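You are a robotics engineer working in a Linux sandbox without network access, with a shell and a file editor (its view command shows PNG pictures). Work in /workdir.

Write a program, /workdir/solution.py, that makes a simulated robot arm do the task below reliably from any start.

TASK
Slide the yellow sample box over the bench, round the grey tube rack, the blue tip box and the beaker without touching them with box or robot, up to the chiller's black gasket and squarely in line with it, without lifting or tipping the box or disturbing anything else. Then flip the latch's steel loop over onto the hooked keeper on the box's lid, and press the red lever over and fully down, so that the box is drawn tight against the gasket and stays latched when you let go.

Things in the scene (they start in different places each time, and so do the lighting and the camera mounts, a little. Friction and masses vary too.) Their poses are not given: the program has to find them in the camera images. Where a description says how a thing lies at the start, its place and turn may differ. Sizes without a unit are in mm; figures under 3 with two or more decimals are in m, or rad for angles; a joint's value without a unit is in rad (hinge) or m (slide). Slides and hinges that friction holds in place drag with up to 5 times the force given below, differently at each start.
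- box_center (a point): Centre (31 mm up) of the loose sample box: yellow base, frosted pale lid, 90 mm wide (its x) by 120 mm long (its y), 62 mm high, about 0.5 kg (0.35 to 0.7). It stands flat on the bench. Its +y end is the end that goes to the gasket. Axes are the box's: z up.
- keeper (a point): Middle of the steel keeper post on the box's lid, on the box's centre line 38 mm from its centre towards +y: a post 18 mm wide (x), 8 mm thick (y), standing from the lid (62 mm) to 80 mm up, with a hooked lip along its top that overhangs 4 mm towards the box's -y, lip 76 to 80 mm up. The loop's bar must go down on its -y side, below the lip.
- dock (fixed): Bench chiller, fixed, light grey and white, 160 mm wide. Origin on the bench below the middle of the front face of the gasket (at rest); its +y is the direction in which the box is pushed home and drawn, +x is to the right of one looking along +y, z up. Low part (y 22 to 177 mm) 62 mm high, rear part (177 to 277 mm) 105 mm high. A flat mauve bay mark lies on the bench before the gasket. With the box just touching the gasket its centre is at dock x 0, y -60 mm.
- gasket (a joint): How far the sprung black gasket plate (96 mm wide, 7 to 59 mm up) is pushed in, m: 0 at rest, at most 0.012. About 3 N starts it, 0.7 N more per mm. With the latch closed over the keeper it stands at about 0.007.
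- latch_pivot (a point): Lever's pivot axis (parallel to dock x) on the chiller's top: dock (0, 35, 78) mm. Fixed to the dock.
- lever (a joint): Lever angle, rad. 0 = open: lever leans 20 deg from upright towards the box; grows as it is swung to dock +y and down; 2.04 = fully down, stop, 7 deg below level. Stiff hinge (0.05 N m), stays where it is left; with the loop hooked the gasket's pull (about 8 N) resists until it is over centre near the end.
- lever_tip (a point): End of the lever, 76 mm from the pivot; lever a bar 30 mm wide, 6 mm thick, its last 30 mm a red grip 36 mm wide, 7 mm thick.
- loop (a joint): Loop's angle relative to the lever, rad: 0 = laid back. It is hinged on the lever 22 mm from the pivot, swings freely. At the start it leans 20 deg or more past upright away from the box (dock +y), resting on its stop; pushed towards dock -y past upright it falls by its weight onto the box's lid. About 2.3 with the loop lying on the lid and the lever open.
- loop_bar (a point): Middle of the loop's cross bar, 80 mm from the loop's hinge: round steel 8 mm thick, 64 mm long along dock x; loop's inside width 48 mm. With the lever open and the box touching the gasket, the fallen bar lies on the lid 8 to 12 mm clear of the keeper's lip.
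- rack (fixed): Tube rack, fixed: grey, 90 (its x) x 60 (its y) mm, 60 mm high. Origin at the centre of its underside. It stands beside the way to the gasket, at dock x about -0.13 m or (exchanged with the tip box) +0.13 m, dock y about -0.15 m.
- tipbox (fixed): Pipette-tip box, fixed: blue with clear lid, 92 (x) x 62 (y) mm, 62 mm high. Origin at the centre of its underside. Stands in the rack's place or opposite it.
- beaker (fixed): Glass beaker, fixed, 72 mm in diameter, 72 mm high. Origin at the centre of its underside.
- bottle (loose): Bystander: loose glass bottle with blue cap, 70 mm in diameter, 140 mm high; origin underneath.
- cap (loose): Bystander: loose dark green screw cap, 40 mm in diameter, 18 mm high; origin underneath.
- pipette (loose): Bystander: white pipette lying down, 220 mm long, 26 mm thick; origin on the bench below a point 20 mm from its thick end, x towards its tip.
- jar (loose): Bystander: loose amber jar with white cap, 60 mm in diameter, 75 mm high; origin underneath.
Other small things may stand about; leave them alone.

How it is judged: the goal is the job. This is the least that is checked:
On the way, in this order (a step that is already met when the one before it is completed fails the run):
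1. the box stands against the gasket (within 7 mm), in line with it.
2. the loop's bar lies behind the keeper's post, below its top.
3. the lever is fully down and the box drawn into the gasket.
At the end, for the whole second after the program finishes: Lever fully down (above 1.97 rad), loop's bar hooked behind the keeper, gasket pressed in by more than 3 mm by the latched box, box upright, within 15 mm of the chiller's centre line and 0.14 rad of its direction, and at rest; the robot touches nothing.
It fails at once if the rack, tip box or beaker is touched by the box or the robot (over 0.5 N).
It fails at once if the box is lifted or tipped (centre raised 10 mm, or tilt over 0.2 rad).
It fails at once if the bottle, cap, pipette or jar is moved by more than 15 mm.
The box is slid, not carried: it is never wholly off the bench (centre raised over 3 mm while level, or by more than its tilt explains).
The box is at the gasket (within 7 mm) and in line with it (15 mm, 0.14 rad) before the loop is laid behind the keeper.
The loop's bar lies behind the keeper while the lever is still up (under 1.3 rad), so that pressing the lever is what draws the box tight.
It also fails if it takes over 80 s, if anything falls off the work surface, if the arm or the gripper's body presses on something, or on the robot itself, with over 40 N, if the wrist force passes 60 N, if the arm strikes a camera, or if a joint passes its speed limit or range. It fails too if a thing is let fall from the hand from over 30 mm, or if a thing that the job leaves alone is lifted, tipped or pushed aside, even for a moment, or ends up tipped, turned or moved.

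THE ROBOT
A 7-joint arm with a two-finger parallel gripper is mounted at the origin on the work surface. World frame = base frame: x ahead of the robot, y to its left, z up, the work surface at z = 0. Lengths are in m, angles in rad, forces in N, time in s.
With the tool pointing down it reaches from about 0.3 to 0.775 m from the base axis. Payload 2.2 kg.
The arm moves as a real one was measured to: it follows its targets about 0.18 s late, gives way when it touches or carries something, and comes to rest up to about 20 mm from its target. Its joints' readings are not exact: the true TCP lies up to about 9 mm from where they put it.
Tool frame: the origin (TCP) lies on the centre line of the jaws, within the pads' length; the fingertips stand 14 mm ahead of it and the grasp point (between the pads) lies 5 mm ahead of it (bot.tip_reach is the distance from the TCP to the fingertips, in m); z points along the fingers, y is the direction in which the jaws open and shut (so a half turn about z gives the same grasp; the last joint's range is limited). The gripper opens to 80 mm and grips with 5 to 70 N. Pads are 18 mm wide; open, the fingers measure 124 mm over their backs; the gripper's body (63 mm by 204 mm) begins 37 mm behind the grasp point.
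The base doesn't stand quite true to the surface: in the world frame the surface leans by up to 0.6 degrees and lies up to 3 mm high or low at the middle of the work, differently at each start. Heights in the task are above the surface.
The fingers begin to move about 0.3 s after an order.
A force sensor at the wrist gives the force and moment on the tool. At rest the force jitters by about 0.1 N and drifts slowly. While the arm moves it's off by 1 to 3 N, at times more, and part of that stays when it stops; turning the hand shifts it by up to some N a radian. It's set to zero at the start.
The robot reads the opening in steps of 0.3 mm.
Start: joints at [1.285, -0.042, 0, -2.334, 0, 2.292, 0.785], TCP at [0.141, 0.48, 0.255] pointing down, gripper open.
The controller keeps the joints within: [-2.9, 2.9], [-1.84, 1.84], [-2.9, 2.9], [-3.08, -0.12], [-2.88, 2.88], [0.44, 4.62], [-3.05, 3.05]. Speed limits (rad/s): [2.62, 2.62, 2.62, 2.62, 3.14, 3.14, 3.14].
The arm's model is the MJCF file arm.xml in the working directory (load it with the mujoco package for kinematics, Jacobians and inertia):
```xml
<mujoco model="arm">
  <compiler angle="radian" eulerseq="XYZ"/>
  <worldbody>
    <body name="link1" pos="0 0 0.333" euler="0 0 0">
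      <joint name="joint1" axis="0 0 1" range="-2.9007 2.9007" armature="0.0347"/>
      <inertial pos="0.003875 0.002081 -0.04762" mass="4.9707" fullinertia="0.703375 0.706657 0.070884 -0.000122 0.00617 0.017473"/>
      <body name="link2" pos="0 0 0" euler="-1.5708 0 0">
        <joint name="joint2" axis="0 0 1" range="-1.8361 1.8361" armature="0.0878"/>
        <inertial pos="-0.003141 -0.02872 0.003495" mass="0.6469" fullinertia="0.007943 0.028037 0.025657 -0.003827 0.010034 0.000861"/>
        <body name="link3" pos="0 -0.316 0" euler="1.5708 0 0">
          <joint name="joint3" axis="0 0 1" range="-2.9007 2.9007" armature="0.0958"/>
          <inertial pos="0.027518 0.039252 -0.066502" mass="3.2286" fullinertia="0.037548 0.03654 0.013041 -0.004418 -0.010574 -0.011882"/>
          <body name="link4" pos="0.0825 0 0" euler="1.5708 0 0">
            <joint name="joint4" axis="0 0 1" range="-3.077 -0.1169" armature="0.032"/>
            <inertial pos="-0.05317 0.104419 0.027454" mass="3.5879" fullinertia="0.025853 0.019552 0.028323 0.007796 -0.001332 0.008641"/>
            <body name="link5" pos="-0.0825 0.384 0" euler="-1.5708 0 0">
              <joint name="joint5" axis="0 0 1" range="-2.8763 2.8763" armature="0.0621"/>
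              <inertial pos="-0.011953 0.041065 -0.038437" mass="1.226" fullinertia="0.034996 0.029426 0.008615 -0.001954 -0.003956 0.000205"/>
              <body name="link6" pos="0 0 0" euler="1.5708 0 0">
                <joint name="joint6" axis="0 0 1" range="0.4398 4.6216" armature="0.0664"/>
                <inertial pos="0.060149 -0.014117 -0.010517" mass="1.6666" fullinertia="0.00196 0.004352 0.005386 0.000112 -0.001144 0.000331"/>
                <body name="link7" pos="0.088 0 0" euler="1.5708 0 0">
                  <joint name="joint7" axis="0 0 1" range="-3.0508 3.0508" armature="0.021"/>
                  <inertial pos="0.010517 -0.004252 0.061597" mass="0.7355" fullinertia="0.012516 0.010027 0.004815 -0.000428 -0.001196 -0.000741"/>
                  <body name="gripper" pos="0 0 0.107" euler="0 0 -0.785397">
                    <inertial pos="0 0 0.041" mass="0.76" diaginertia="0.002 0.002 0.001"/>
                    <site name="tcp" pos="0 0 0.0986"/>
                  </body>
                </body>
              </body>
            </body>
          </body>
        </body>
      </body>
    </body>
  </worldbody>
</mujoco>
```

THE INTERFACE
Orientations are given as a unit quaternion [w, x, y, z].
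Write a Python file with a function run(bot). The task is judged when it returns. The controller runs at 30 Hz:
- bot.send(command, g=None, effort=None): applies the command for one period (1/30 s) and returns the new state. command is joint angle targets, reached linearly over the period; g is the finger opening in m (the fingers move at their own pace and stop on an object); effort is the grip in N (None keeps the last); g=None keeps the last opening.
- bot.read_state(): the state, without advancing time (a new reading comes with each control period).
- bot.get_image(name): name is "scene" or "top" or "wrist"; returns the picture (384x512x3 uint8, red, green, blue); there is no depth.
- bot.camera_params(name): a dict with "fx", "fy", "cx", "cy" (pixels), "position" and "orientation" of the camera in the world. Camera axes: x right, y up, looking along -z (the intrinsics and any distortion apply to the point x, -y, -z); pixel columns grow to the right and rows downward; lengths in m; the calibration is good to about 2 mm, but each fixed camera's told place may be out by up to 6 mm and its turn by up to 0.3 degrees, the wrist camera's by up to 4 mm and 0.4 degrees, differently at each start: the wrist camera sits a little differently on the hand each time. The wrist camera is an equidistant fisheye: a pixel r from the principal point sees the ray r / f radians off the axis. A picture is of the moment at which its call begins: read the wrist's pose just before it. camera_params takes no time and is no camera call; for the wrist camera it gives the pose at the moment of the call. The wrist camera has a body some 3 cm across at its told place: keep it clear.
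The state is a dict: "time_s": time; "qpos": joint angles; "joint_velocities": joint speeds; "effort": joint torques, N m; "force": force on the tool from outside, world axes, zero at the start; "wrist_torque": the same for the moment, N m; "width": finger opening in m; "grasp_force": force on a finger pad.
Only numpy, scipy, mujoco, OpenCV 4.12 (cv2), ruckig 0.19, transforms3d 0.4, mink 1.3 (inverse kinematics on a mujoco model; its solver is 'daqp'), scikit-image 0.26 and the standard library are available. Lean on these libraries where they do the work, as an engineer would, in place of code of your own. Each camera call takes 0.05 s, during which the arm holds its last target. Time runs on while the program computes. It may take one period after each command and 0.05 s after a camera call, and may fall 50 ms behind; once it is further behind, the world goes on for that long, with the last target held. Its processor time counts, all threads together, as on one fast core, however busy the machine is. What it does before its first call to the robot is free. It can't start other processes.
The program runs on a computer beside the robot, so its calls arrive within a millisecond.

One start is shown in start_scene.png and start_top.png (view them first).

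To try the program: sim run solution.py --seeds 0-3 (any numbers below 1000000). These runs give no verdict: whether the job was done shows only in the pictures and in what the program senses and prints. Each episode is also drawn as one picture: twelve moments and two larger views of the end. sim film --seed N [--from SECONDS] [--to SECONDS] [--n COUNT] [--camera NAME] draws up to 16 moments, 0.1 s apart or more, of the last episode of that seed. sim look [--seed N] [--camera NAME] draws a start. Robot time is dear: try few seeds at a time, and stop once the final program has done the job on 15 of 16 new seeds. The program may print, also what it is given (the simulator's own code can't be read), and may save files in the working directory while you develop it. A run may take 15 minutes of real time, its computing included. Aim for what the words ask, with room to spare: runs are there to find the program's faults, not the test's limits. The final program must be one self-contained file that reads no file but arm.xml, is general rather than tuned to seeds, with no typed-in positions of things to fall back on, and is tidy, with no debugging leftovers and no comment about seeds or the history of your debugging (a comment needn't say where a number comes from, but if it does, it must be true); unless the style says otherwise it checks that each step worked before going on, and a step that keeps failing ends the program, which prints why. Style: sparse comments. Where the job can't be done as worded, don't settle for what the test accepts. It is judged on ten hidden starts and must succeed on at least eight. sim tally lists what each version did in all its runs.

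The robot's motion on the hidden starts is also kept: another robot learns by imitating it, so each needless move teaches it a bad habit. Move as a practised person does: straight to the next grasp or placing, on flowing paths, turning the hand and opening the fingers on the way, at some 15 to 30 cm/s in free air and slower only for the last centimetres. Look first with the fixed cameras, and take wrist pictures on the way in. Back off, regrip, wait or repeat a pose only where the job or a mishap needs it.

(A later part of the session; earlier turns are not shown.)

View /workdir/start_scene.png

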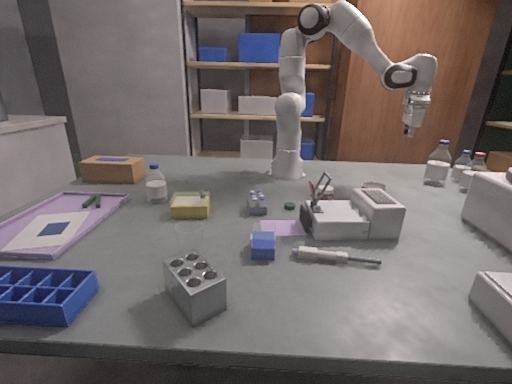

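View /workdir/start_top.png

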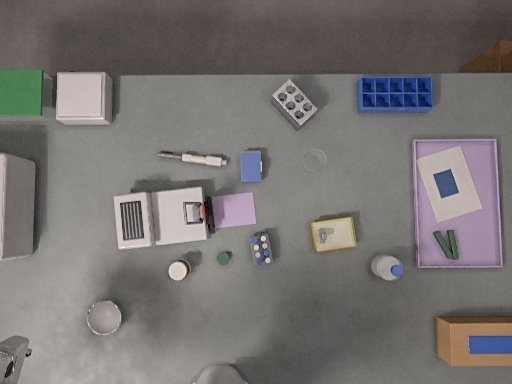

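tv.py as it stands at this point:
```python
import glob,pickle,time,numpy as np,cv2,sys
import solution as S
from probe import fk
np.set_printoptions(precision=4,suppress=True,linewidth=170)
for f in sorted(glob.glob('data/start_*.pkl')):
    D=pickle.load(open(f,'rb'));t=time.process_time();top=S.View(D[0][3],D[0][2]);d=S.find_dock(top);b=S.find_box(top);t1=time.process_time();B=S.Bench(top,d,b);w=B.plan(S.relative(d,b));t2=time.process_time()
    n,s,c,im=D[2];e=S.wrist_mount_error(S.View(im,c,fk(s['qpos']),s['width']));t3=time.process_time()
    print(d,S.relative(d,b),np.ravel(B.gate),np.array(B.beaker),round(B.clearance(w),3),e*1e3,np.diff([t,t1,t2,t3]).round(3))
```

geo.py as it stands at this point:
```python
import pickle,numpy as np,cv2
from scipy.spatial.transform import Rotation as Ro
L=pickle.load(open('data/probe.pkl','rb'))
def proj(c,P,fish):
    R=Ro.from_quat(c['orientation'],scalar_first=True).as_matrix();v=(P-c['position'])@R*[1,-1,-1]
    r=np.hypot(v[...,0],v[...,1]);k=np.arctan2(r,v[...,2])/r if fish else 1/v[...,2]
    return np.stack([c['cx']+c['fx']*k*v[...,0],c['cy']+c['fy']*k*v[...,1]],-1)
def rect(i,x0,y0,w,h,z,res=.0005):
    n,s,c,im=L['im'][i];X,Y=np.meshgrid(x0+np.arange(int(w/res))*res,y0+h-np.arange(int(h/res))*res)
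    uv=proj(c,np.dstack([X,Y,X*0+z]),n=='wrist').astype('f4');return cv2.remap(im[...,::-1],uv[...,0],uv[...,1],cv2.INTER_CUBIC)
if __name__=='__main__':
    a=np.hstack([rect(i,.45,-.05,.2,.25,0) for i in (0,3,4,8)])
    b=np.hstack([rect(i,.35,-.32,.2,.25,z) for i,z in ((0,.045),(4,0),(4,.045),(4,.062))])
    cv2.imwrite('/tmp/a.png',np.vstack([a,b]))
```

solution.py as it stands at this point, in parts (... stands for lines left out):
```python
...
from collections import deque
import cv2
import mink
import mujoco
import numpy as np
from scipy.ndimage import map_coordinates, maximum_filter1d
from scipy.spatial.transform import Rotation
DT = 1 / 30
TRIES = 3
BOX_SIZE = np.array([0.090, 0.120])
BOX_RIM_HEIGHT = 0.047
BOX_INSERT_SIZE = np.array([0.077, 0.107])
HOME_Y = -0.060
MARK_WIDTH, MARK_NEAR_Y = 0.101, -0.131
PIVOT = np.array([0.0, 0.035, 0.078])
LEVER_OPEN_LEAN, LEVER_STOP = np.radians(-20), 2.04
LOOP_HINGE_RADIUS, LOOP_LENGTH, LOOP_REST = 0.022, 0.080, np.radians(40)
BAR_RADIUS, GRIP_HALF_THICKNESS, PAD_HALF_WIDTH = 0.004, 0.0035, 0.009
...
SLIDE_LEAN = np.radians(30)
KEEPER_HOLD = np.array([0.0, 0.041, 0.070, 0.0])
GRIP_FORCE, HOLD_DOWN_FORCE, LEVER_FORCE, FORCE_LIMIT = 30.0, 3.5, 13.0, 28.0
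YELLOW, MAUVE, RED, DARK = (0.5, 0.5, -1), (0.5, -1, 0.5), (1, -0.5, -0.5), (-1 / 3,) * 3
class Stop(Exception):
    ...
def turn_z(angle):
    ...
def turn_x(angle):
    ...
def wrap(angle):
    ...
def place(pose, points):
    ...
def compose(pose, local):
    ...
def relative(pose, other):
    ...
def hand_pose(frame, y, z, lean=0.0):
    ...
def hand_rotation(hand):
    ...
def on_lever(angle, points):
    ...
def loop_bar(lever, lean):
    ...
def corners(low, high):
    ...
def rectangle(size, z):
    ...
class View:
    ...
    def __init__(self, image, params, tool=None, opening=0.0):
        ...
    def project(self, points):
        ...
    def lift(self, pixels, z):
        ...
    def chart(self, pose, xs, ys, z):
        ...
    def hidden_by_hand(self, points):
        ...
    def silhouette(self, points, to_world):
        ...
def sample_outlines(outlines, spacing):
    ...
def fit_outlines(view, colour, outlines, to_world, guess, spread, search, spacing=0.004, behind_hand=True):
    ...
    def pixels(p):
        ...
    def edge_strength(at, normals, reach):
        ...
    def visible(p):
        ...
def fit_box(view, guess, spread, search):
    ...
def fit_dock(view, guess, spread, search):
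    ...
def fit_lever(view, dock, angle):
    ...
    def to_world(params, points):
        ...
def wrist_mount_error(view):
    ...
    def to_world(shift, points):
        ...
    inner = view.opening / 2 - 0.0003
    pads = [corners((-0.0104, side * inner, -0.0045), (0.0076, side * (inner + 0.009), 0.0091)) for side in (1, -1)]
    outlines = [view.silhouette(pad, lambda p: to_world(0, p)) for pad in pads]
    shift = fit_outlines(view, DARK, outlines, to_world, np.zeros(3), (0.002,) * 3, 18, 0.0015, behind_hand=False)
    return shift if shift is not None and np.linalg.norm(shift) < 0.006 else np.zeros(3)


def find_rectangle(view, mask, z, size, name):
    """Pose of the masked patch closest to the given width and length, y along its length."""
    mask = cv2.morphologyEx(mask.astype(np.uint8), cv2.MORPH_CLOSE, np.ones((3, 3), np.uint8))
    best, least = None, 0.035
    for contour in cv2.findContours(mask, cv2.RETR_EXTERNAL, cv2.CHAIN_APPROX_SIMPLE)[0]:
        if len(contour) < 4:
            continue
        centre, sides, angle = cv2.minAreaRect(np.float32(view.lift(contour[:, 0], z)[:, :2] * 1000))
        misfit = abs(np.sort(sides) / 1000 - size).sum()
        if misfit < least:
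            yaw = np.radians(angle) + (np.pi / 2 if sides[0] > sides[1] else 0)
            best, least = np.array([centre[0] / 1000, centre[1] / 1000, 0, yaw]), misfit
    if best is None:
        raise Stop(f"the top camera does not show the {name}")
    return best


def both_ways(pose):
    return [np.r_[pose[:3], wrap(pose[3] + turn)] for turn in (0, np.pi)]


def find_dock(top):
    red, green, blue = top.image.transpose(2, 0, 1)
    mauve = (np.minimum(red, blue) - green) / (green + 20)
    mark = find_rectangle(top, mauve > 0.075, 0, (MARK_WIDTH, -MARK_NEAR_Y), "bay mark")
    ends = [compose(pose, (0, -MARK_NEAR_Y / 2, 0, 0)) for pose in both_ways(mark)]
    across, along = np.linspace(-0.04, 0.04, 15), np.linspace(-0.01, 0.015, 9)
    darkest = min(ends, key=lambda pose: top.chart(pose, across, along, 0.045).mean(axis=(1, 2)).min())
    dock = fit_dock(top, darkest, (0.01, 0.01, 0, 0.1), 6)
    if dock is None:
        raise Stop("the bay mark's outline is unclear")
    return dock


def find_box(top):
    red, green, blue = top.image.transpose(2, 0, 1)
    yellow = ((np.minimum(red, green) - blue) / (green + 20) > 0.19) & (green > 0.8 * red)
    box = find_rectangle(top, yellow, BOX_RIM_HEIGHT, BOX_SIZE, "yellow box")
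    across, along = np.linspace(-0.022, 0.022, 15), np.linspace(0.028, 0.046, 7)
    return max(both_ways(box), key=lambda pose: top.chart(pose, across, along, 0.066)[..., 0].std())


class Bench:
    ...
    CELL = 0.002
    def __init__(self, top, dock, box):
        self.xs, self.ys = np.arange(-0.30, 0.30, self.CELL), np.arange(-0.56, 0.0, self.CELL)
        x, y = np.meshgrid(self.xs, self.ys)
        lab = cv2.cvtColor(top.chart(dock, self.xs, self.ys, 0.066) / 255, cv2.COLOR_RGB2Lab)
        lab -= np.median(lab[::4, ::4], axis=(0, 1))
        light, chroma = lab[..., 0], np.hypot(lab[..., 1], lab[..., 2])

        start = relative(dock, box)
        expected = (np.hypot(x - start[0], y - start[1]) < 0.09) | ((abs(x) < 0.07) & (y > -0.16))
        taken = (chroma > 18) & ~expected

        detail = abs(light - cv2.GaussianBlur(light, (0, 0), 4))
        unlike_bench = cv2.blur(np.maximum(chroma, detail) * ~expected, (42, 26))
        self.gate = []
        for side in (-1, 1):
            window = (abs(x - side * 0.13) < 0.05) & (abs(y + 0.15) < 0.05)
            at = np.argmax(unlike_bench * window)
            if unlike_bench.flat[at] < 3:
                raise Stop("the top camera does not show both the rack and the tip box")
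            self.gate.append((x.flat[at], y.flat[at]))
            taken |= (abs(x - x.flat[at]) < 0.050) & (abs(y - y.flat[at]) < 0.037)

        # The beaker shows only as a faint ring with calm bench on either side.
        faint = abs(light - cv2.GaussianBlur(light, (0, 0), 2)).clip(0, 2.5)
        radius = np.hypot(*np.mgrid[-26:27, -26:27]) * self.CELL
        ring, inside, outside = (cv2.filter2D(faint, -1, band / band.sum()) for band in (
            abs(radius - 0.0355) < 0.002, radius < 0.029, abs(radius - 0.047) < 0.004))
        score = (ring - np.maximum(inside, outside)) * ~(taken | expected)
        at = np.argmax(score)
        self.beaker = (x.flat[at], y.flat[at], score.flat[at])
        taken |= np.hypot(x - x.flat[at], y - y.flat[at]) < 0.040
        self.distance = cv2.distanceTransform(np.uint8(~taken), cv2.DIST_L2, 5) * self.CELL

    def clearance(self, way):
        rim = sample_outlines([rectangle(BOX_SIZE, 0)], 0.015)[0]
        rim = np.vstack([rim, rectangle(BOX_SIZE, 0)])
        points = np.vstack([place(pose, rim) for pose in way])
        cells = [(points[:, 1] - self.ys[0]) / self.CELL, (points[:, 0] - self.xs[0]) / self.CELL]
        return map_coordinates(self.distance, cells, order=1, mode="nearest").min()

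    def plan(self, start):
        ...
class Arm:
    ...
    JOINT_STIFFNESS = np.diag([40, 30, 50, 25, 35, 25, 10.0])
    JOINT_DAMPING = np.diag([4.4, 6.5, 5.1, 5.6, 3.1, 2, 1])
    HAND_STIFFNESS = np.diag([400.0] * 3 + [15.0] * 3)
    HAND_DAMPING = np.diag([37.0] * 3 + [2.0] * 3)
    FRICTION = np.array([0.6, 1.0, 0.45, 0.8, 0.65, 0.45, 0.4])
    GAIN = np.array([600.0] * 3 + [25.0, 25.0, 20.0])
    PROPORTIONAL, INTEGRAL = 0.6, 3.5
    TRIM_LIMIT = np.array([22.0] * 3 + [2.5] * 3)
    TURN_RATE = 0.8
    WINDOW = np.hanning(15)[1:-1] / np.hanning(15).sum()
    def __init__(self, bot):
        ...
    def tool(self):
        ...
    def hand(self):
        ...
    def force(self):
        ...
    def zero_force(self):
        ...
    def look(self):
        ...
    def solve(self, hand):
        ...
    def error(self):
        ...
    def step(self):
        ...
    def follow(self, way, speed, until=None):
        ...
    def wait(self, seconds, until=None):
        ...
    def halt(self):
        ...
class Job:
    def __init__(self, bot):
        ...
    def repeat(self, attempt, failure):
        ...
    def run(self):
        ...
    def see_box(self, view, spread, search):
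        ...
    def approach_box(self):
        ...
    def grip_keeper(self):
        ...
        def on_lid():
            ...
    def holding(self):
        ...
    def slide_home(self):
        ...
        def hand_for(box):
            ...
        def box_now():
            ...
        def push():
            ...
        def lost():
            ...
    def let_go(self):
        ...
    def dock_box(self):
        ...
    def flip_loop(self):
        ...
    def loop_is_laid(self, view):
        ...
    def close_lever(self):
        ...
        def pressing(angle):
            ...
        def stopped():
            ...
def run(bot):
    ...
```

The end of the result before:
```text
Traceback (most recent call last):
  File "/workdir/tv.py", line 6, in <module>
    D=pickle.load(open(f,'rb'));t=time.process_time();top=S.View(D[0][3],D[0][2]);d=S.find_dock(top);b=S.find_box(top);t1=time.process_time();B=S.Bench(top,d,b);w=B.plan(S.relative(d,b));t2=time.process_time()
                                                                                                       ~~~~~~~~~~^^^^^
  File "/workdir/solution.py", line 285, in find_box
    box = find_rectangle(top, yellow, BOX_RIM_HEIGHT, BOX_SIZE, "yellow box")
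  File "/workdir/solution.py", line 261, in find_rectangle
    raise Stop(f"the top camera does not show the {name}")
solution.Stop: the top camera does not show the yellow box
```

```bash
cd /workdir; for s in $(seq 24 59); do f=$(sim look --seed $s --camera top | sed 's/picture: //'); mv $f looks/top_$s.png; done; cat > t2.py <<'E'
import cv2,numpy as np
V=[]
for s in range(0,60,2):
    im=cv2.imread(f'looks/top_{s}.png').astype('f4');b,g,r=im.transpose(2,0,1)
    y=(np.minimum(r,g)-b)/(g+20);m=(np.minimum(r,b)-g)/(g+20)
    c=(slice(150,260),slice(130,370))
    V.append(np.dstack([(m[c]*1200).clip(0,255),(y[c]*700).clip(0,255),(y[c]>.19)*255]))
    print(s,np.percentile(y[c],[50,97,98.5,99.5]).round(2),np.percentile(m[c],[50,90,96,99]).round(3))
cv2.imwrite('/tmp/a.png',np.vstack([np.hstack(V[i:i+5]) for i in range(0,30,5)]))
E
python t2.py
```

View /tmp/a.png

```text
0 [-0.01  0.09  0.17  0.19] [-0.006  0.009  0.092  0.106]
2 [-0.01  0.08  0.16  0.18] [0.007 0.016 0.094 0.112]
4 [-0.01  0.08  0.16  0.18] [0.    0.007 0.093 0.112]
6 [0.01 0.08 0.15 0.17] [-0.007  0.01   0.092  0.108]
8 [-0.02  0.1   0.17  0.19] [-0.007  0.     0.087  0.103]
10 [-0.02  0.07  0.15  0.18] [0.014 0.023 0.083 0.104]
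12 [-0.02  0.08  0.15  0.18] [-0.007  0.006  0.086  0.105]
14 [0.   0.08 0.16 0.19] [0.    0.014 0.097 0.111]
16 [-0.01  0.08  0.15  0.19] [-0.019  0.005  0.075  0.098]
18 [0.   0.09 0.17 0.19] [-0.007  0.     0.081  0.099]
20 [-0.04  0.05  0.12  0.16] [0.028 0.036 0.091 0.105]
22 [-0.04  0.07  0.16  0.18] [0.013 0.023 0.092 0.105]
24 [-0.02  0.08  0.15  0.19] [0.022 0.034 0.096 0.116]
26 [-0.01  0.06  0.14  0.17] [0.013 0.022 0.089 0.104]
28 [0.   0.1  0.17 0.2 ] [-0.007  0.005  0.077  0.096]
30 [0.   0.08 0.15 0.18] [0.    0.013 0.091 0.109]
32 [-0.02  0.07  0.15  0.17] [0.02  0.028 0.09  0.103]
34 [-0.02  0.06  0.13  0.15] [0.02  0.036 0.094 0.11 ]
36 [-0.01  0.07  0.15  0.17] [0.    0.016 0.094 0.109]
38 [0.   0.1  0.17 0.19] [0.    0.009 0.086 0.104]
40 [0.01 0.08 0.15 0.18] [-0.014  0.007  0.093  0.114]
42 [-0.03  0.05  0.12  0.15] [0.021 0.028 0.087 0.101]
44 [-0.01  0.09  0.17  0.19] [0.    0.009 0.085 0.099]
46 [-0.03  0.08  0.15  0.19] [0.02  0.028 0.078 0.094]
48 [-0.01  0.09  0.17  0.2 ] [0.007 0.016 0.082 0.1  ]
50 [-0.01  0.08  0.16  0.18] [0.    0.012 0.095 0.109]
52 [-0.02  0.06  0.14  0.17] [0.006 0.014 0.099 0.113]
54 [0.02 0.08 0.15 0.17] [-0.023  0.006  0.092  0.109]
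56 [-0.01  0.09  0.16  0.19] [0.005 0.014 0.095 0.111]
58 [-0.01  0.07  0.13  0.16] [0.    0.017 0.087 0.105]
[ WARN:0@0.238] global loadsave.cpp:1063 imwrite_ Unsupported depth image for selected encoder is fallbacked to CV_8U.
```

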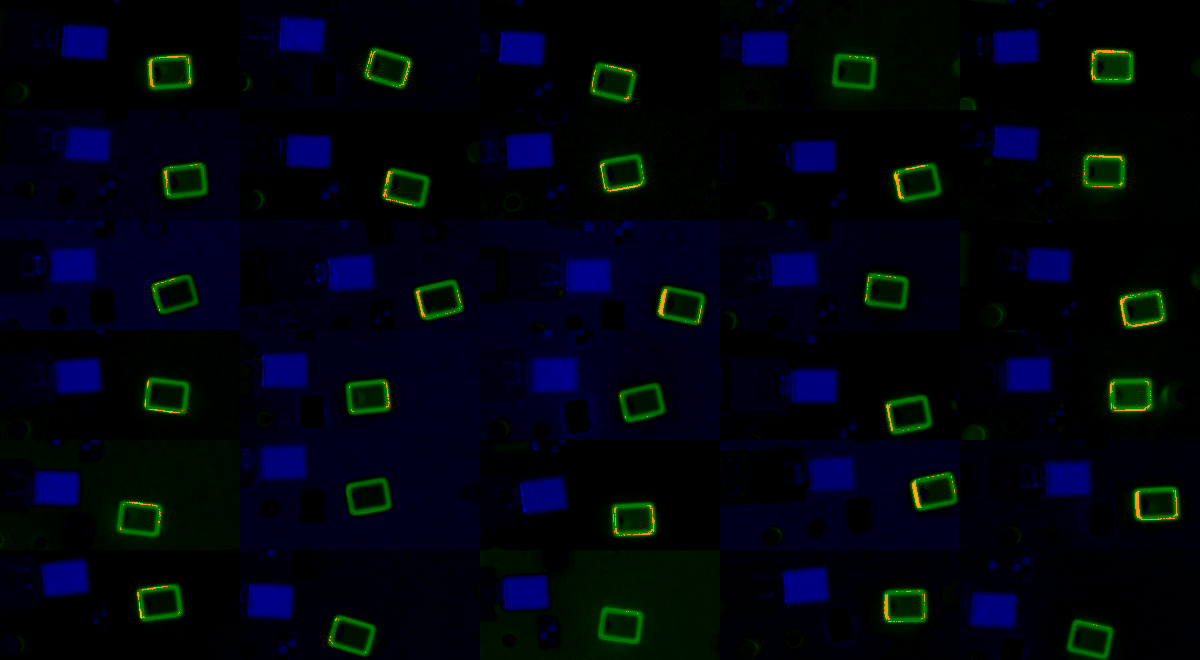

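```bash
cd /workdir; python - <<'E'
s=open('solution.py').read()
a=s.index('def find_rectangle');b=s.index('def both_ways')
s=s[:a]+'''def find_rectangle(view, tint, levels, z, size, name):
    """Pose of the tinted patch closest to the given width and length, y along its length."""
    best, least = None, 0.030
    for level in levels:
        for contour in cv2.findContours(np.uint8(tint > level), cv2.RETR_EXTERNAL, cv2.CHAIN_APPROX_NONE)[0]:
            if len(contour) < 40:
                continue
            centre, sides, angle = cv2.minAreaRect(np.float32(view.lift(contour[:, 0], z)[:, :2] * 1000))
            misfit = abs(np.sort(sides) / 1000 - size).sum()
            if misfit < least:
                yaw = np.radians(angle) + (np.pi / 2 if sides[0] > sides[1] else 0)
                best, least = np.array([centre[0] / 1000, centre[1] / 1000, 0, yaw]), misfit
    if best is None:
        raise Stop(f"the top camera does not show the {name}")
    return best


'''+s[b:]
s=s.replace("mauve > 0.075, 0,","mauve, (0.045, 0.06, 0.075), 0,")
s=s.replace("yellow = ((np.minimum(red, green) - blue) / (green + 20) > 0.19) & (green > 0.8 * red)","yellow = (np.minimum(red, green) - blue) / (green + 20) * (abs(green - red) < 0.15 * red)")
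s=s.replace("find_rectangle(top, yellow, BOX_RIM","find_rectangle(top, yellow, (0.06, 0.08, 0.10, 0.12), BOX_RIM")
open('solution.py','w').write(s)
E
OMP_NUM_THREADS=1 OPENBLAS_NUM_THREADS=1 python tv.py
cat > tv2.py <<'E'
import pickle,numpy as np,cv2,sys
import solution as S
np.set_printoptions(precision=3,suppress=True,linewidth=170)
c=pickle.load(open('data/probe.pkl','rb'))['im'][0][2];V=[]
for s in range(int(sys.argv[1]),int(sys.argv[2])):
    top=S.View(cv2.imread(f'looks/top_{s}.png')[...,::-1],c);d=S.find_dock(top);b=S.find_box(top);B=S.Bench(top,d,b);w=B.plan(S.relative(d,b))
    k=[top.chart(p,np.linspace(-.022,.022,15),np.linspace(.028,.046,7),.066)[...,0].std() for p in S.both_ways(b)]
    print(s,d,S.relative(d,b),np.array(k).round(1),np.ravel(B.gate),np.array(B.beaker),round(B.clearance(w),3))
    im=(top.chart(d,B.xs,B.ys,.066)*1.3).clip(0,255).astype('u1')[...,::-1].copy();cv2.drawContours(im,cv2.findContours(np.uint8(B.distance==0),0,1)[0],-1,(0,0,255),1)
    for p in w[::6]: cv2.polylines(im,[((S.place(p,S.rectangle(S.BOX_SIZE,0))[:,:2]-[B.xs[0],B.ys[0]])/.002).round().astype('i4')],1,(0,255,0),1)
    V.append(im[::-1,50:250][:250])
cv2.imwrite('/tmp/a.png',np.vstack([np.hstack(V[i:i+10]) for i in range(0,len(V),10)]))
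E
python tv2.py 0 60
```

View /tmp/a.png

```text
[0.5639 0.1355 0.     0.0711] [-0.0745 -0.3569  0.     -0.0538] [-0.136 -0.152  0.128 -0.162] [ 0.116  -0.304   0.6389] 0.034 [0.3139 1.9121 0.8657] [0.018 0.112 0.005]
[ 0.5778  0.2133  0.     -0.0494] [-0.0888 -0.3572  0.     -0.1656] [-0.126 -0.148  0.126 -0.144] [ 0.118  -0.326   0.5045] 0.028 [-1.3191  0.1266 -3.692 ] [0.011 0.028 0.005]
[ 0.5742  0.2309  0.     -0.0184] [-0.1066 -0.3306  0.      0.1593] [-0.13  -0.154  0.124 -0.158] [ 0.218  -0.51    0.5379] 0.023 [-0.5948  1.1938  0.4288] [0.011 0.027 0.005]
[0.5634 0.2374 0.     0.1007] [-0.103  -0.3564  0.     -0.0496] [-0.128 -0.17   0.124 -0.144] [ 0.114  -0.326   0.7285] 0.025 [1.0264 2.8363 0.2846] [0.013 0.027 0.005]
[ 0.6203  0.1289  0.     -0.0475] [-0.0898 -0.3388  0.     -0.2232] [-0.134 -0.146  0.13  -0.146] [ 0.114  -0.32    0.7175] 0.033 [ 2.3917 -0.1785 -0.6212] [0.011 0.028 0.005]
[ 0.596   0.0484  0.     -0.0135] [-0.1164 -0.3565  0.     -0.2332] [-0.138 -0.13   0.132 -0.132] [-0.042  -0.56    1.2982] 0.037 [-3.1298 -0.6322 -2.1623] [0.012 0.027 0.005]
[ 0.555   0.0424  0.     -0.054 ] [-0.1104 -0.3233  0.     -0.1734] [-0.124 -0.144  0.13  -0.16 ] [-0.032  -0.56    0.9761] 0.02 [ 2.4095 -0.6387 -1.0553] [0.012 0.027 0.005]
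[0.6214 0.1122 0.     0.0697] [-0.0834 -0.3262  0.      0.2161] [-0.138 -0.154  0.124 -0.138] [ 0.114  -0.322   0.6995] 0.03 [-0.6148 -1.2144  0.9694] [0.014 0.028 0.005]
[0.57   0.1784 0.     0.0094] [-0.0702 -0.3439  0.     -0.0913] [-0.126 -0.168  0.126 -0.132] [ 0.112 -0.296  0.488] 0.025 [-0.9351 -1.0483  2.5449] [0.011 0.028 0.005]
[0.5798 0.0665 0.     0.0402] [-0.1171 -0.3544  0.     -0.1724] [-0.126 -0.166  0.13  -0.148] [ 0.112  -0.306   0.6379] 0.023 [-0.7972  0.0166  0.9651] [0.01  0.026 0.005]
[ 0.5949  0.1074  0.     -0.0307] [-0.104  -0.3649  0.     -0.1851] [-0.128 -0.132  0.12  -0.162] [ 0.118  -0.318   0.5976] 0.026 [-2.0395  0.453   1.7708] [0.01  0.026 0.004]
[ 0.5882  0.0442  0.     -0.0391] [-0.0936 -0.3716  0.      0.1782] [-0.13  -0.132  0.13  -0.14 ] [ 0.118  -0.324   0.6432] 0.034 [ 1.9825  2.6769 -2.2035] [0.009 0.026 0.004]
0 [ 0.598  0.054  0.    -0.059] [-0.079 -0.327  0.     0.117] [16.4  1.2] [-0.13  -0.134  0.14  -0.172] [-0.032 -0.56   1.253] 0.028
1 [0.563 0.219 0.    0.114] [-0.102 -0.353  0.    -0.05 ] [17.6  3.7] [-0.126 -0.17   0.122 -0.144] [ 0.11  -0.32   0.665] 0.023
2 [ 0.623  0.127  0.    -0.071] [-0.088 -0.336  0.    -0.221] [23.4  2.1] [-0.132 -0.148  0.13  -0.146] [ 0.112 -0.318  0.671] 0.03
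3 [0.608 0.038 0.    0.012] [-0.117 -0.35   0.    -0.175] [18.1  2.4] [-0.126 -0.164  0.128 -0.15 ] [ 0.108 -0.304  0.653] 0.022
4 [ 0.581  0.188  0.    -0.072] [-0.086 -0.352  0.    -0.162] [27.1  2. ] [-0.12  -0.148  0.124 -0.144] [ 0.118 -0.314  0.435] 0.021
5 [ 0.608  0.046  0.    -0.006] [-0.116 -0.355  0.    -0.232] [16.1  1.8] [-0.136 -0.132  0.13  -0.134] [-0.04  -0.56   1.117] 0.037
6 [ 0.577  0.18   0.    -0.011] [-0.071 -0.342  0.    -0.091] [18.9  1.9] [-0.126 -0.168  0.122 -0.132] [ 0.108 -0.296  0.451] 0.025
7 [ 0.591  0.204  0.    -0.056] [-0.105 -0.328  0.     0.159] [22.9  1.9] [-0.128 -0.152  0.124 -0.156] [ 0.22  -0.506  0.532] 0.021
8 [0.579 0.144 0.    0.04 ] [-0.075 -0.356  0.    -0.056] [27.7  2.3] [-0.136 -0.156  0.126 -0.162] [ 0.114 -0.304  0.64 ] 0.033
9 [0.61  0.104 0.    0.089] [-0.082 -0.323  0.     0.217] [17.8  1.6] [-0.136 -0.154  0.122 -0.138] [-0.178 -0.56   0.98 ] 0.029
10 [ 0.623  0.046  0.    -0.07 ] [-0.094 -0.366  0.     0.178] [13.3  2.4] [-0.13  -0.134  0.124 -0.14 ] [-0.12  -0.56   0.858] 0.029
11 [ 0.561  0.019  0.    -0.054] [-0.108 -0.319  0.    -0.175] [24.   1.9] [-0.12  -0.142  0.128 -0.158] [ 0.03  -0.524  0.614] 0.015
12 [ 0.6    0.104  0.    -0.044] [-0.102 -0.363  0.    -0.182] [27.4  2.4] [-0.126 -0.134  0.12  -0.162] [ 0.116 -0.316  0.55 ] 0.025
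13 [ 0.611  0.024  0.    -0.014] [-0.114 -0.321  0.    -0.251] [15.6  1.7] [-0.126 -0.132  0.118 -0.152] [-0.094 -0.538  0.905] 0.023
14 [0.596 0.165 0.    0.062] [-0.091 -0.346  0.     0.11 ] [26.7  2.2] [-0.136 -0.144  0.128 -0.144] [ 0.188 -0.404  0.569] 0.035
15 [ 0.581 -0.001  0.    -0.075] [-0.091 -0.366  0.    -0.074] [24.   1.6] [-0.132 -0.13   0.126 -0.132] [ 0.242 -0.22   0.663] 0.031
16 [0.581 0.026 0.    0.013] [-0.087 -0.373  0.     0.184] [23.8  3.1] [-0.136 -0.136  0.12  -0.142] [ 0.11  -0.308  0.597] 0.027
17 [ 0.609  0.073  0.    -0.025] [-0.108 -0.356  0.     0.071] [16.6  1.5] [-0.126 -0.17   0.12  -0.132] [ 0.11  -0.332  0.604] 0.022
18 [ 0.63   0.145  0.    -0.077] [-0.07  -0.342  0.     0.069] [26.7  1.7] [-0.132 -0.164  0.128 -0.138] [ 0.112 -0.302  0.652] 0.031
19 [ 0.607  0.147  0.    -0.056] [-0.104 -0.334  0.     0.049] [29.9  2.3] [-0.132 -0.134  0.124 -0.15 ] [ 0.298 -0.28   0.486] 0.029
20 [0.583 0.092 0.    0.025] [-0.099 -0.37   0.     0.245] [21.5  1.2] [-0.126 -0.154  0.128 -0.168] [ 0.104 -0.318  0.51 ] 0.025
21 [ 0.552  0.158  0.    -0.029] [-0.09  -0.324  0.    -0.192] [13.5  1.8] [-0.122 -0.148  0.138 -0.166] [ 0.246 -0.412  0.653] 0.019
22 [ 0.557 -0.027  0.     0.051] [-0.098 -0.323  0.     0.172] [16.5  1.5] [-0.138 -0.146  0.128 -0.154] [ 0.106 -0.318  1.031] 0.032
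23 [ 0.601  0.079  0.    -0.07 ] [-0.087 -0.324  0.    -0.155] [23.3  2.3] [-0.128 -0.146  0.118 -0.154] [-0.026 -0.56   0.771] 0.023
24 [ 0.552 -0.018  0.    -0.007] [-0.091 -0.343  0.    -0.207] [21.3  1.8] [-0.124 -0.136  0.136 -0.166] [-0.002 -0.522  1.052] 0.025
25 [ 0.58  -0.03   0.     0.022] [-0.119 -0.361  0.     0.151] [27.1  3.1] [-0.132 -0.158  0.124 -0.138] [-0.108 -0.51   0.818] 0.028
26 [0.57  0.088 0.    0.034] [-0.078 -0.343  0.    -0.16 ] [21.4  1.7] [-0.13  -0.164  0.13  -0.15 ] [ 0.112 -0.314  0.415] 0.029
27 [ 0.585 -0.025  0.    -0.03 ] [-0.074 -0.327  0.    -0.152] [19.9  2.6] [-0.136 -0.132  0.13  -0.134] [ 0.108 -0.296  0.859] 0.033
28 [ 0.591  0.042  0.    -0.073] [-0.116 -0.356  0.     0.23 ] [27.   2.6] [-0.13  -0.138  0.13  -0.166] [-0.058 -0.502  0.89 ] 0.03
29 [ 0.577  0.043  0.    -0.004] [-0.114 -0.379  0.    -0.058] [13.9  1.8] [-0.14  -0.158  0.134 -0.136] [-0.076 -0.544  0.768] 0.037
30 [0.579 0.074 0.    0.065] [-0.082 -0.327  0.    -0.213] [28.   2.6] [-0.132 -0.148  0.136 -0.154] [ 0.116 -0.312  0.664] 0.031
31 [ 0.577  0.041  0.    -0.004] [-0.084 -0.37   0.    -0.168] [28.5  1.6] [-0.122 -0.15   0.126 -0.162] [-0.054 -0.502  0.872] 0.024
32 [0.6   0.181 0.    0.008] [-0.086 -0.324  0.     0.088] [16.1  2.1] [-0.126 -0.156  0.132 -0.136] [-0.162 -0.004  0.492] 0.02
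33 [ 0.633  0.172  0.    -0.046] [-0.092 -0.361  0.     0.038] [15.7  2.7] [-0.138 -0.15   0.12  -0.16 ] [ 0.108 -0.312  0.767] 0.027
34 [0.585 0.088 0.    0.025] [-0.096 -0.329  0.     0.194] [25.3  2.5] [-0.128 -0.134  0.132 -0.162] [ 0.104 -0.314  0.426] 0.026
35 [0.561 0.166 0.    0.11 ] [-0.115 -0.382  0.     0.202] [17.4  1.8] [-0.126 -0.138  0.14  -0.156] [ 0.114 -0.31   0.575] 0.029
36 [ 0.552  0.024  0.    -0.011] [-0.087 -0.347  0.     0.193] [27.   2.1] [-0.136 -0.168  0.13  -0.134] [-0.042 -0.518  0.745] 0.032
37 [ 0.562 -0.021  0.     0.071] [-0.102 -0.352  0.    -0.203] [19.4  1.7] [-0.134 -0.164  0.128 -0.168] [-0.07  -0.482  1.012] 0.024
38 [0.587 0.106 0.    0.017] [-0.073 -0.376  0.    -0.025] [25.1  3.7] [-0.134 -0.148  0.13  -0.144] [-0.072 -0.506  0.753] 0.03
39 [ 0.566  0.159  0.    -0.006] [-0.091 -0.329  0.    -0.131] [24.6  1.9] [-0.12  -0.148  0.124 -0.16 ] [ 0.24  -0.366  0.514] 0.018
40 [ 0.579  0.143  0.    -0.043] [-0.084 -0.324  0.    -0.081] [14.8  1.6] [-0.126 -0.144  0.134 -0.17 ] [ 0.112 -0.302  0.474] 0.024
41 [0.629 0.063 0.    0.067] [-0.078 -0.36   0.     0.067] [19.7  1.6] [-0.136 -0.144  0.124 -0.152] [ 0.11  -0.298  0.732] 0.03
42 [0.656 0.183 0.    0.024] [-0.118 -0.324  0.     0.144] [23.8  1.9] [-0.138 -0.158  0.132 -0.138] [ 0.104 -0.296  0.619] 0.025
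43 [0.547 0.006 0.    0.062] [-0.091 -0.367  0.    -0.108] [17.1  1.7] [-0.13 -0.15  0.13 -0.16] [-0.226 -0.412  0.782] 0.032
Traceback (most recent call last):
  File "/workdir/tv2.py", line 6, in <module>
    top=S.View(cv2.imread(f'looks/top_{s}.png')[...,::-1],c);d=S.find_dock(top);b=S.find_box(top);B=S.Bench(top,d,b);w=B.plan(S.relative(d,b))
                                                                                                                       ~~~~~~^^^^^^^^^^^^^^^^^
  File "/workdir/solution.py", line 347, in plan
    raise Stop("there is no clear way to the gasket")
solution.Stop: there is no clear way to the gasket
```

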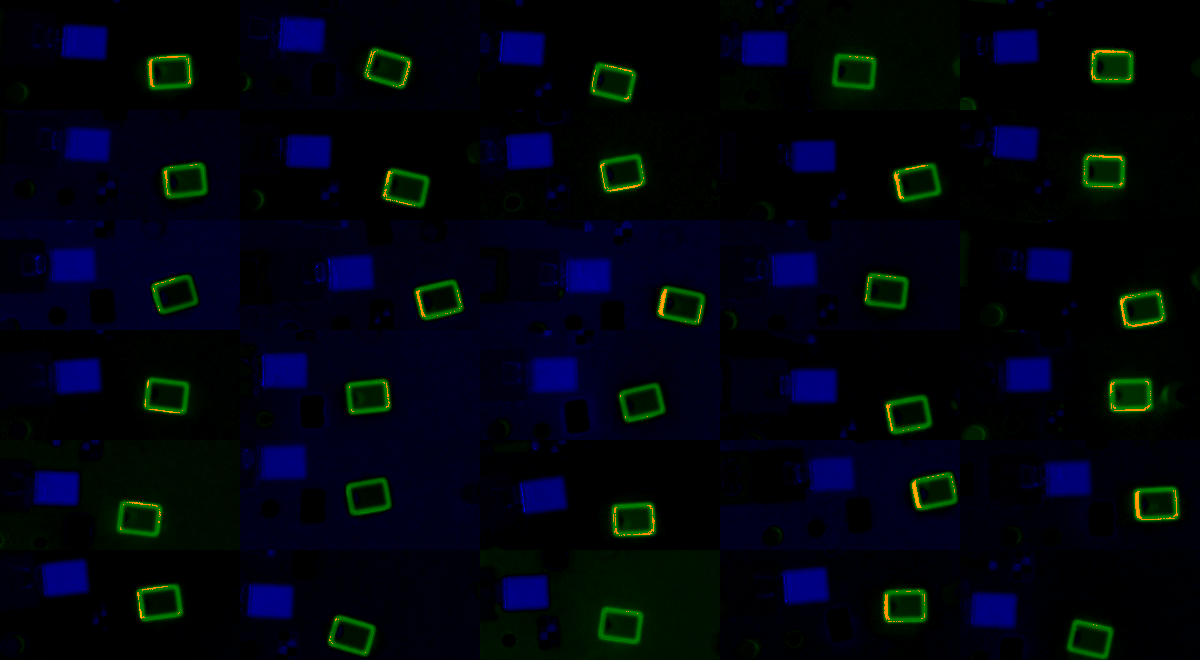

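```bash
cd /workdir; python - <<'E'
s=open('solution.py').read()
a=s.index("        # The beaker shows only");b=s.index("        self.distance = cv2")
s=s[:a]+'''        rims = self.rim_score(light) * ~expected
        at = np.argmax(rims)
        self.beaker = (x.flat[at], y.flat[at], rims.flat[at], (rims * (np.hypot(x - 0.112, y + 0.31) > 0.04)).max(),(rims * (np.hypot(x - 0.112, y + 0.31) > 0.04)*(abs(x)<.12)*(y>-.45)).max())
        taken |= np.hypot(x - x.flat[at], y - y.flat[at]) < 0.040
'''+s[b:]
s=s.replace('''    def clearance(self, way):''','''    def rim_score(self, light):
        """The beaker shows only as a faint ring: a line in every direction, with calm bench beside it."""
        light = cv2.GaussianBlur(light, (0, 0), 0.8)
        xx, xy, yy = (cv2.Sobel(light, -1, dx, 2 - dx) for dx in (2, 1, 0))
        support = []
        for angle in np.linspace(0, 2 * np.pi, 24, endpoint=False):
            c, s = np.cos(angle), np.sin(angle)
            ridge = -(c * c * xx + 2 * c * s * xy + s * s * yy)
            on, outside = (np.roll(ridge, np.rint(np.array([s, c]) * -radius / self.CELL).astype(int), (0, 1))
                           for radius in (0.0355, 0.046))
            support.append(on.clip(-2, 2) - abs(outside).clip(0, 4) / 2)
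        return np.mean(support, axis=0)

    def clearance(self, way):''')
open('solution.py','w').write(s)
s=open('tv2.py').read()
s=s.replace(";w=B.plan(S.relative(d,b))","\n    try: w=B.plan(S.relative(d,b))\n    except S.Stop: w=S.relative(d,b)[None]")
s=s.replace("d,S.relative(d,b),np.array(k).round(1),","np.array(k).round(1),")
open('tv2.py','w').write(s)
E
python tv2.py 0 60
```

View /tmp/a.png

```text
0 [16.4  1.2] [-0.13  -0.134  0.14  -0.172] [-0.184 -0.038  0.767  0.767  0.355] 0.028
1 [17.6  3.7] [-0.126 -0.17   0.122 -0.144] [ 0.112 -0.32   1.005  0.977  0.433] 0.023
2 [23.4  2.1] [-0.132 -0.148  0.13  -0.146] [ 0.116 -0.314  0.719  0.666  0.442] 0.03
3 [18.1  2.4] [-0.126 -0.164  0.128 -0.15 ] [ 0.114 -0.3    0.769  0.564  0.564] 0.022
4 [27.1  2. ] [-0.12  -0.148  0.124 -0.144] [ 0.142 -0.042  0.936  0.936  0.38 ] 0.021
5 [16.1  1.8] [-0.136 -0.132  0.13  -0.134] [-0.16  -0.04   0.717  0.717  0.384] 0.037
6 [18.9  1.9] [-0.126 -0.168  0.122 -0.132] [ 0.108 -0.296  0.921  0.665  0.445] 0.025
7 [22.9  1.9] [-0.128 -0.152  0.124 -0.156] [ 0.12  -0.304  1.157  0.818  0.634] 0.021
8 [27.7  2.3] [-0.136 -0.156  0.126 -0.162] [ 0.114 -0.31   1.188  0.913  0.865] 0.033
9 [17.8  1.6] [-0.136 -0.154  0.122 -0.138] [ 0.116 -0.314  0.574  0.514  0.409] 0.029
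10 [13.3  2.4] [-0.13  -0.134  0.124 -0.14 ] [-0.166 -0.016  1.039  1.039  0.426] 0.029
11 [24.   1.9] [-0.12  -0.142  0.128 -0.158] [-0.126 -0.034  0.893  0.893  0.658] 0.015
12 [27.4  2.4] [-0.126 -0.134  0.12  -0.162] [ 0.118 -0.322  0.762  0.601  0.355] 0.025
13 [15.6  1.7] [-0.126 -0.132  0.118 -0.152] [ 0.112 -0.296  0.661  0.653  0.338] 0.023
14 [26.7  2.2] [-0.136 -0.144  0.128 -0.144] [ 0.136 -0.036  0.73   0.73   0.388] 0.035
15 [24.   1.6] [-0.132 -0.13   0.126 -0.132] [ 0.11  -0.308  0.713  0.519  0.426] 0.031
16 [23.8  3.1] [-0.136 -0.136  0.12  -0.142] [ 0.11  -0.314  0.928  0.6    0.326] 0.027
17 [16.6  1.5] [-0.126 -0.17   0.12  -0.132] [-0.178 -0.036  0.683  0.683  0.362] 0.022
18 [26.7  1.7] [-0.132 -0.164  0.128 -0.138] [ 0.112 -0.302  0.974  0.667  0.468] 0.031
19 [29.9  2.3] [-0.132 -0.134  0.124 -0.15 ] [ 0.112 -0.306  1.049  0.599  0.332] 0.029
20 [21.5  1.2] [-0.126 -0.154  0.128 -0.168] [ 0.104 -0.32   1.192  0.648  0.393] 0.025
21 [13.5  1.8] [-0.122 -0.148  0.138 -0.166] [ 0.11  -0.296  0.88   0.773  0.38 ] 0.019
22 [16.5  1.5] [-0.138 -0.146  0.128 -0.154] [ 0.112 -0.318  1.228  0.729  0.411] 0.032
23 [23.3  2.3] [-0.128 -0.146  0.118 -0.154] [ 0.114 -0.304  0.972  0.708  0.485] 0.023
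24 [21.3  1.8] [-0.124 -0.136  0.136 -0.166] [ 0.112 -0.316  1.025  0.618  0.346] 0.025
25 [27.1  3.1] [-0.132 -0.158  0.124 -0.138] [-0.154 -0.034  0.928  0.928  0.328] 0.028
26 [21.4  1.7] [-0.13  -0.164  0.13  -0.15 ] [ 0.11  -0.314  0.643  0.569  0.397] 0.029
27 [19.9  2.6] [-0.136 -0.132  0.13  -0.134] [ 0.11  -0.296  0.819  0.529  0.377] 0.035
28 [27.   2.6] [-0.13  -0.138  0.13  -0.166] [ 0.114 -0.304  1.314  0.76   0.342] 0.03
29 [13.9  1.8] [-0.14  -0.158  0.134 -0.136] [ 0.116 -0.328  0.895  0.744  0.744] 0.037
30 [28.   2.6] [-0.132 -0.148  0.136 -0.154] [ 0.118 -0.312  1.097  0.626  0.36 ] 0.031
31 [28.5  1.6] [-0.122 -0.15   0.126 -0.162] [-0.132 -0.024  0.729  0.729  0.432] 0.024
32 [16.1  2.1] [-0.126 -0.156  0.132 -0.136] [ 0.11  -0.328  0.802  0.488  0.38 ] 0.02
33 [15.7  2.7] [-0.138 -0.15   0.12  -0.16 ] [ 0.108 -0.31   1.221  1.014  0.283] 0.027
34 [25.3  2.5] [-0.128 -0.134  0.132 -0.162] [ 0.108 -0.316  0.984  0.703  0.427] 0.026
35 [17.4  1.8] [-0.126 -0.138  0.14  -0.156] [ 0.116 -0.31   1.047  0.528  0.402] 0.029
36 [27.   2.1] [-0.136 -0.168  0.13  -0.134] [ 0.114 -0.322  0.79   0.624  0.512] 0.032
37 [19.4  1.7] [-0.134 -0.164  0.128 -0.168] [ 0.118 -0.328  0.771  0.631  0.385] 0.032
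38 [25.1  3.7] [-0.134 -0.148  0.13  -0.144] [ 0.114 -0.322  1.032  0.66   0.535] 0.035
39 [24.6  1.9] [-0.12  -0.148  0.124 -0.16 ] [ 0.12  -0.298  1.138  0.856  0.427] 0.018
40 [14.8  1.6] [-0.126 -0.144  0.134 -0.17 ] [ 0.14  -0.038  0.833  0.833  0.424] 0.024
41 [19.7  1.6] [-0.136 -0.144  0.124 -0.152] [-0.174 -0.01   0.897  0.897  0.325] 0.03
42 [23.8  1.9] [-0.138 -0.158  0.132 -0.138] [ 0.11  -0.302  0.995  0.658  0.408] 0.025
43 [17.1  1.7] [-0.13 -0.15  0.13 -0.16] [ 0.118 -0.3    1.318  0.977  0.398] 0.032
44 [15.1  1.8] [-0.126 -0.148  0.136 -0.134] [ 0.12  -0.308  0.96   0.68   0.514] 0.021
45 [24.3  2.2] [-0.134 -0.144  0.13  -0.152] [ 0.118 -0.306  1.398  0.683  0.318] 0.032
46 [17.8  1.5] [-0.13  -0.138  0.134 -0.17 ] [ 0.104 -0.316  0.795  0.687  0.361] 0.029
47 [17.8  1.3] [-0.136 -0.164  0.126 -0.142] [ 0.116 -0.296  1.106  0.876  0.443] 0.033
48 [15.7  1.9] [-0.128 -0.16   0.13  -0.156] [ 0.118 -0.302  0.828  0.701  0.435] 0.022
49 [15.9  3.6] [-0.132 -0.164  0.124 -0.142] [ 0.112 -0.296  0.742  0.558  0.358] 0.031
50 [24.4  2. ] [-0.136 -0.154  0.122 -0.166] [ 0.12  -0.334  1.182  0.735  0.359] 0.029
51 [18.4  1.5] [-0.132 -0.156  0.118 -0.14 ] [-0.144 -0.02   0.725  0.725  0.347] 0.025
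52 [26.7  1.7] [-0.134 -0.134  0.122 -0.172] [ 0.11  -0.302  0.871  0.607  0.574] 0.029
53 [28.   1.9] [-0.126 -0.146  0.132 -0.144] [ 0.116 -0.332  1.227  0.596  0.394] 0.023
54 [15.3  1.4] [-0.126 -0.136  0.12  -0.168] [ 0.116 -0.322  0.815  0.6    0.29 ] 0.027
55 [12.9  4.2] [-0.134 -0.156  0.122 -0.158] [ 0.14  -0.056  0.801  0.801  0.409] 0.028
56 [13.8  3.6] [-0.128 -0.158  0.134 -0.168] [-0.16  -0.024  0.705  0.705  0.371] 0.028
57 [13.   3.2] [-0.132 -0.16   0.138 -0.132] [ 0.112 -0.306  0.831  0.705  0.52 ] 0.032
58 [21.9  1.5] [-0.124 -0.138  0.138 -0.154] [ 0.136 -0.036  0.721  0.721  0.418] 0.028
59 [18.7  2. ] [-0.14  -0.136  0.122 -0.154] [ 0.112 -0.32   1.056  0.629  0.306] 0.028
```

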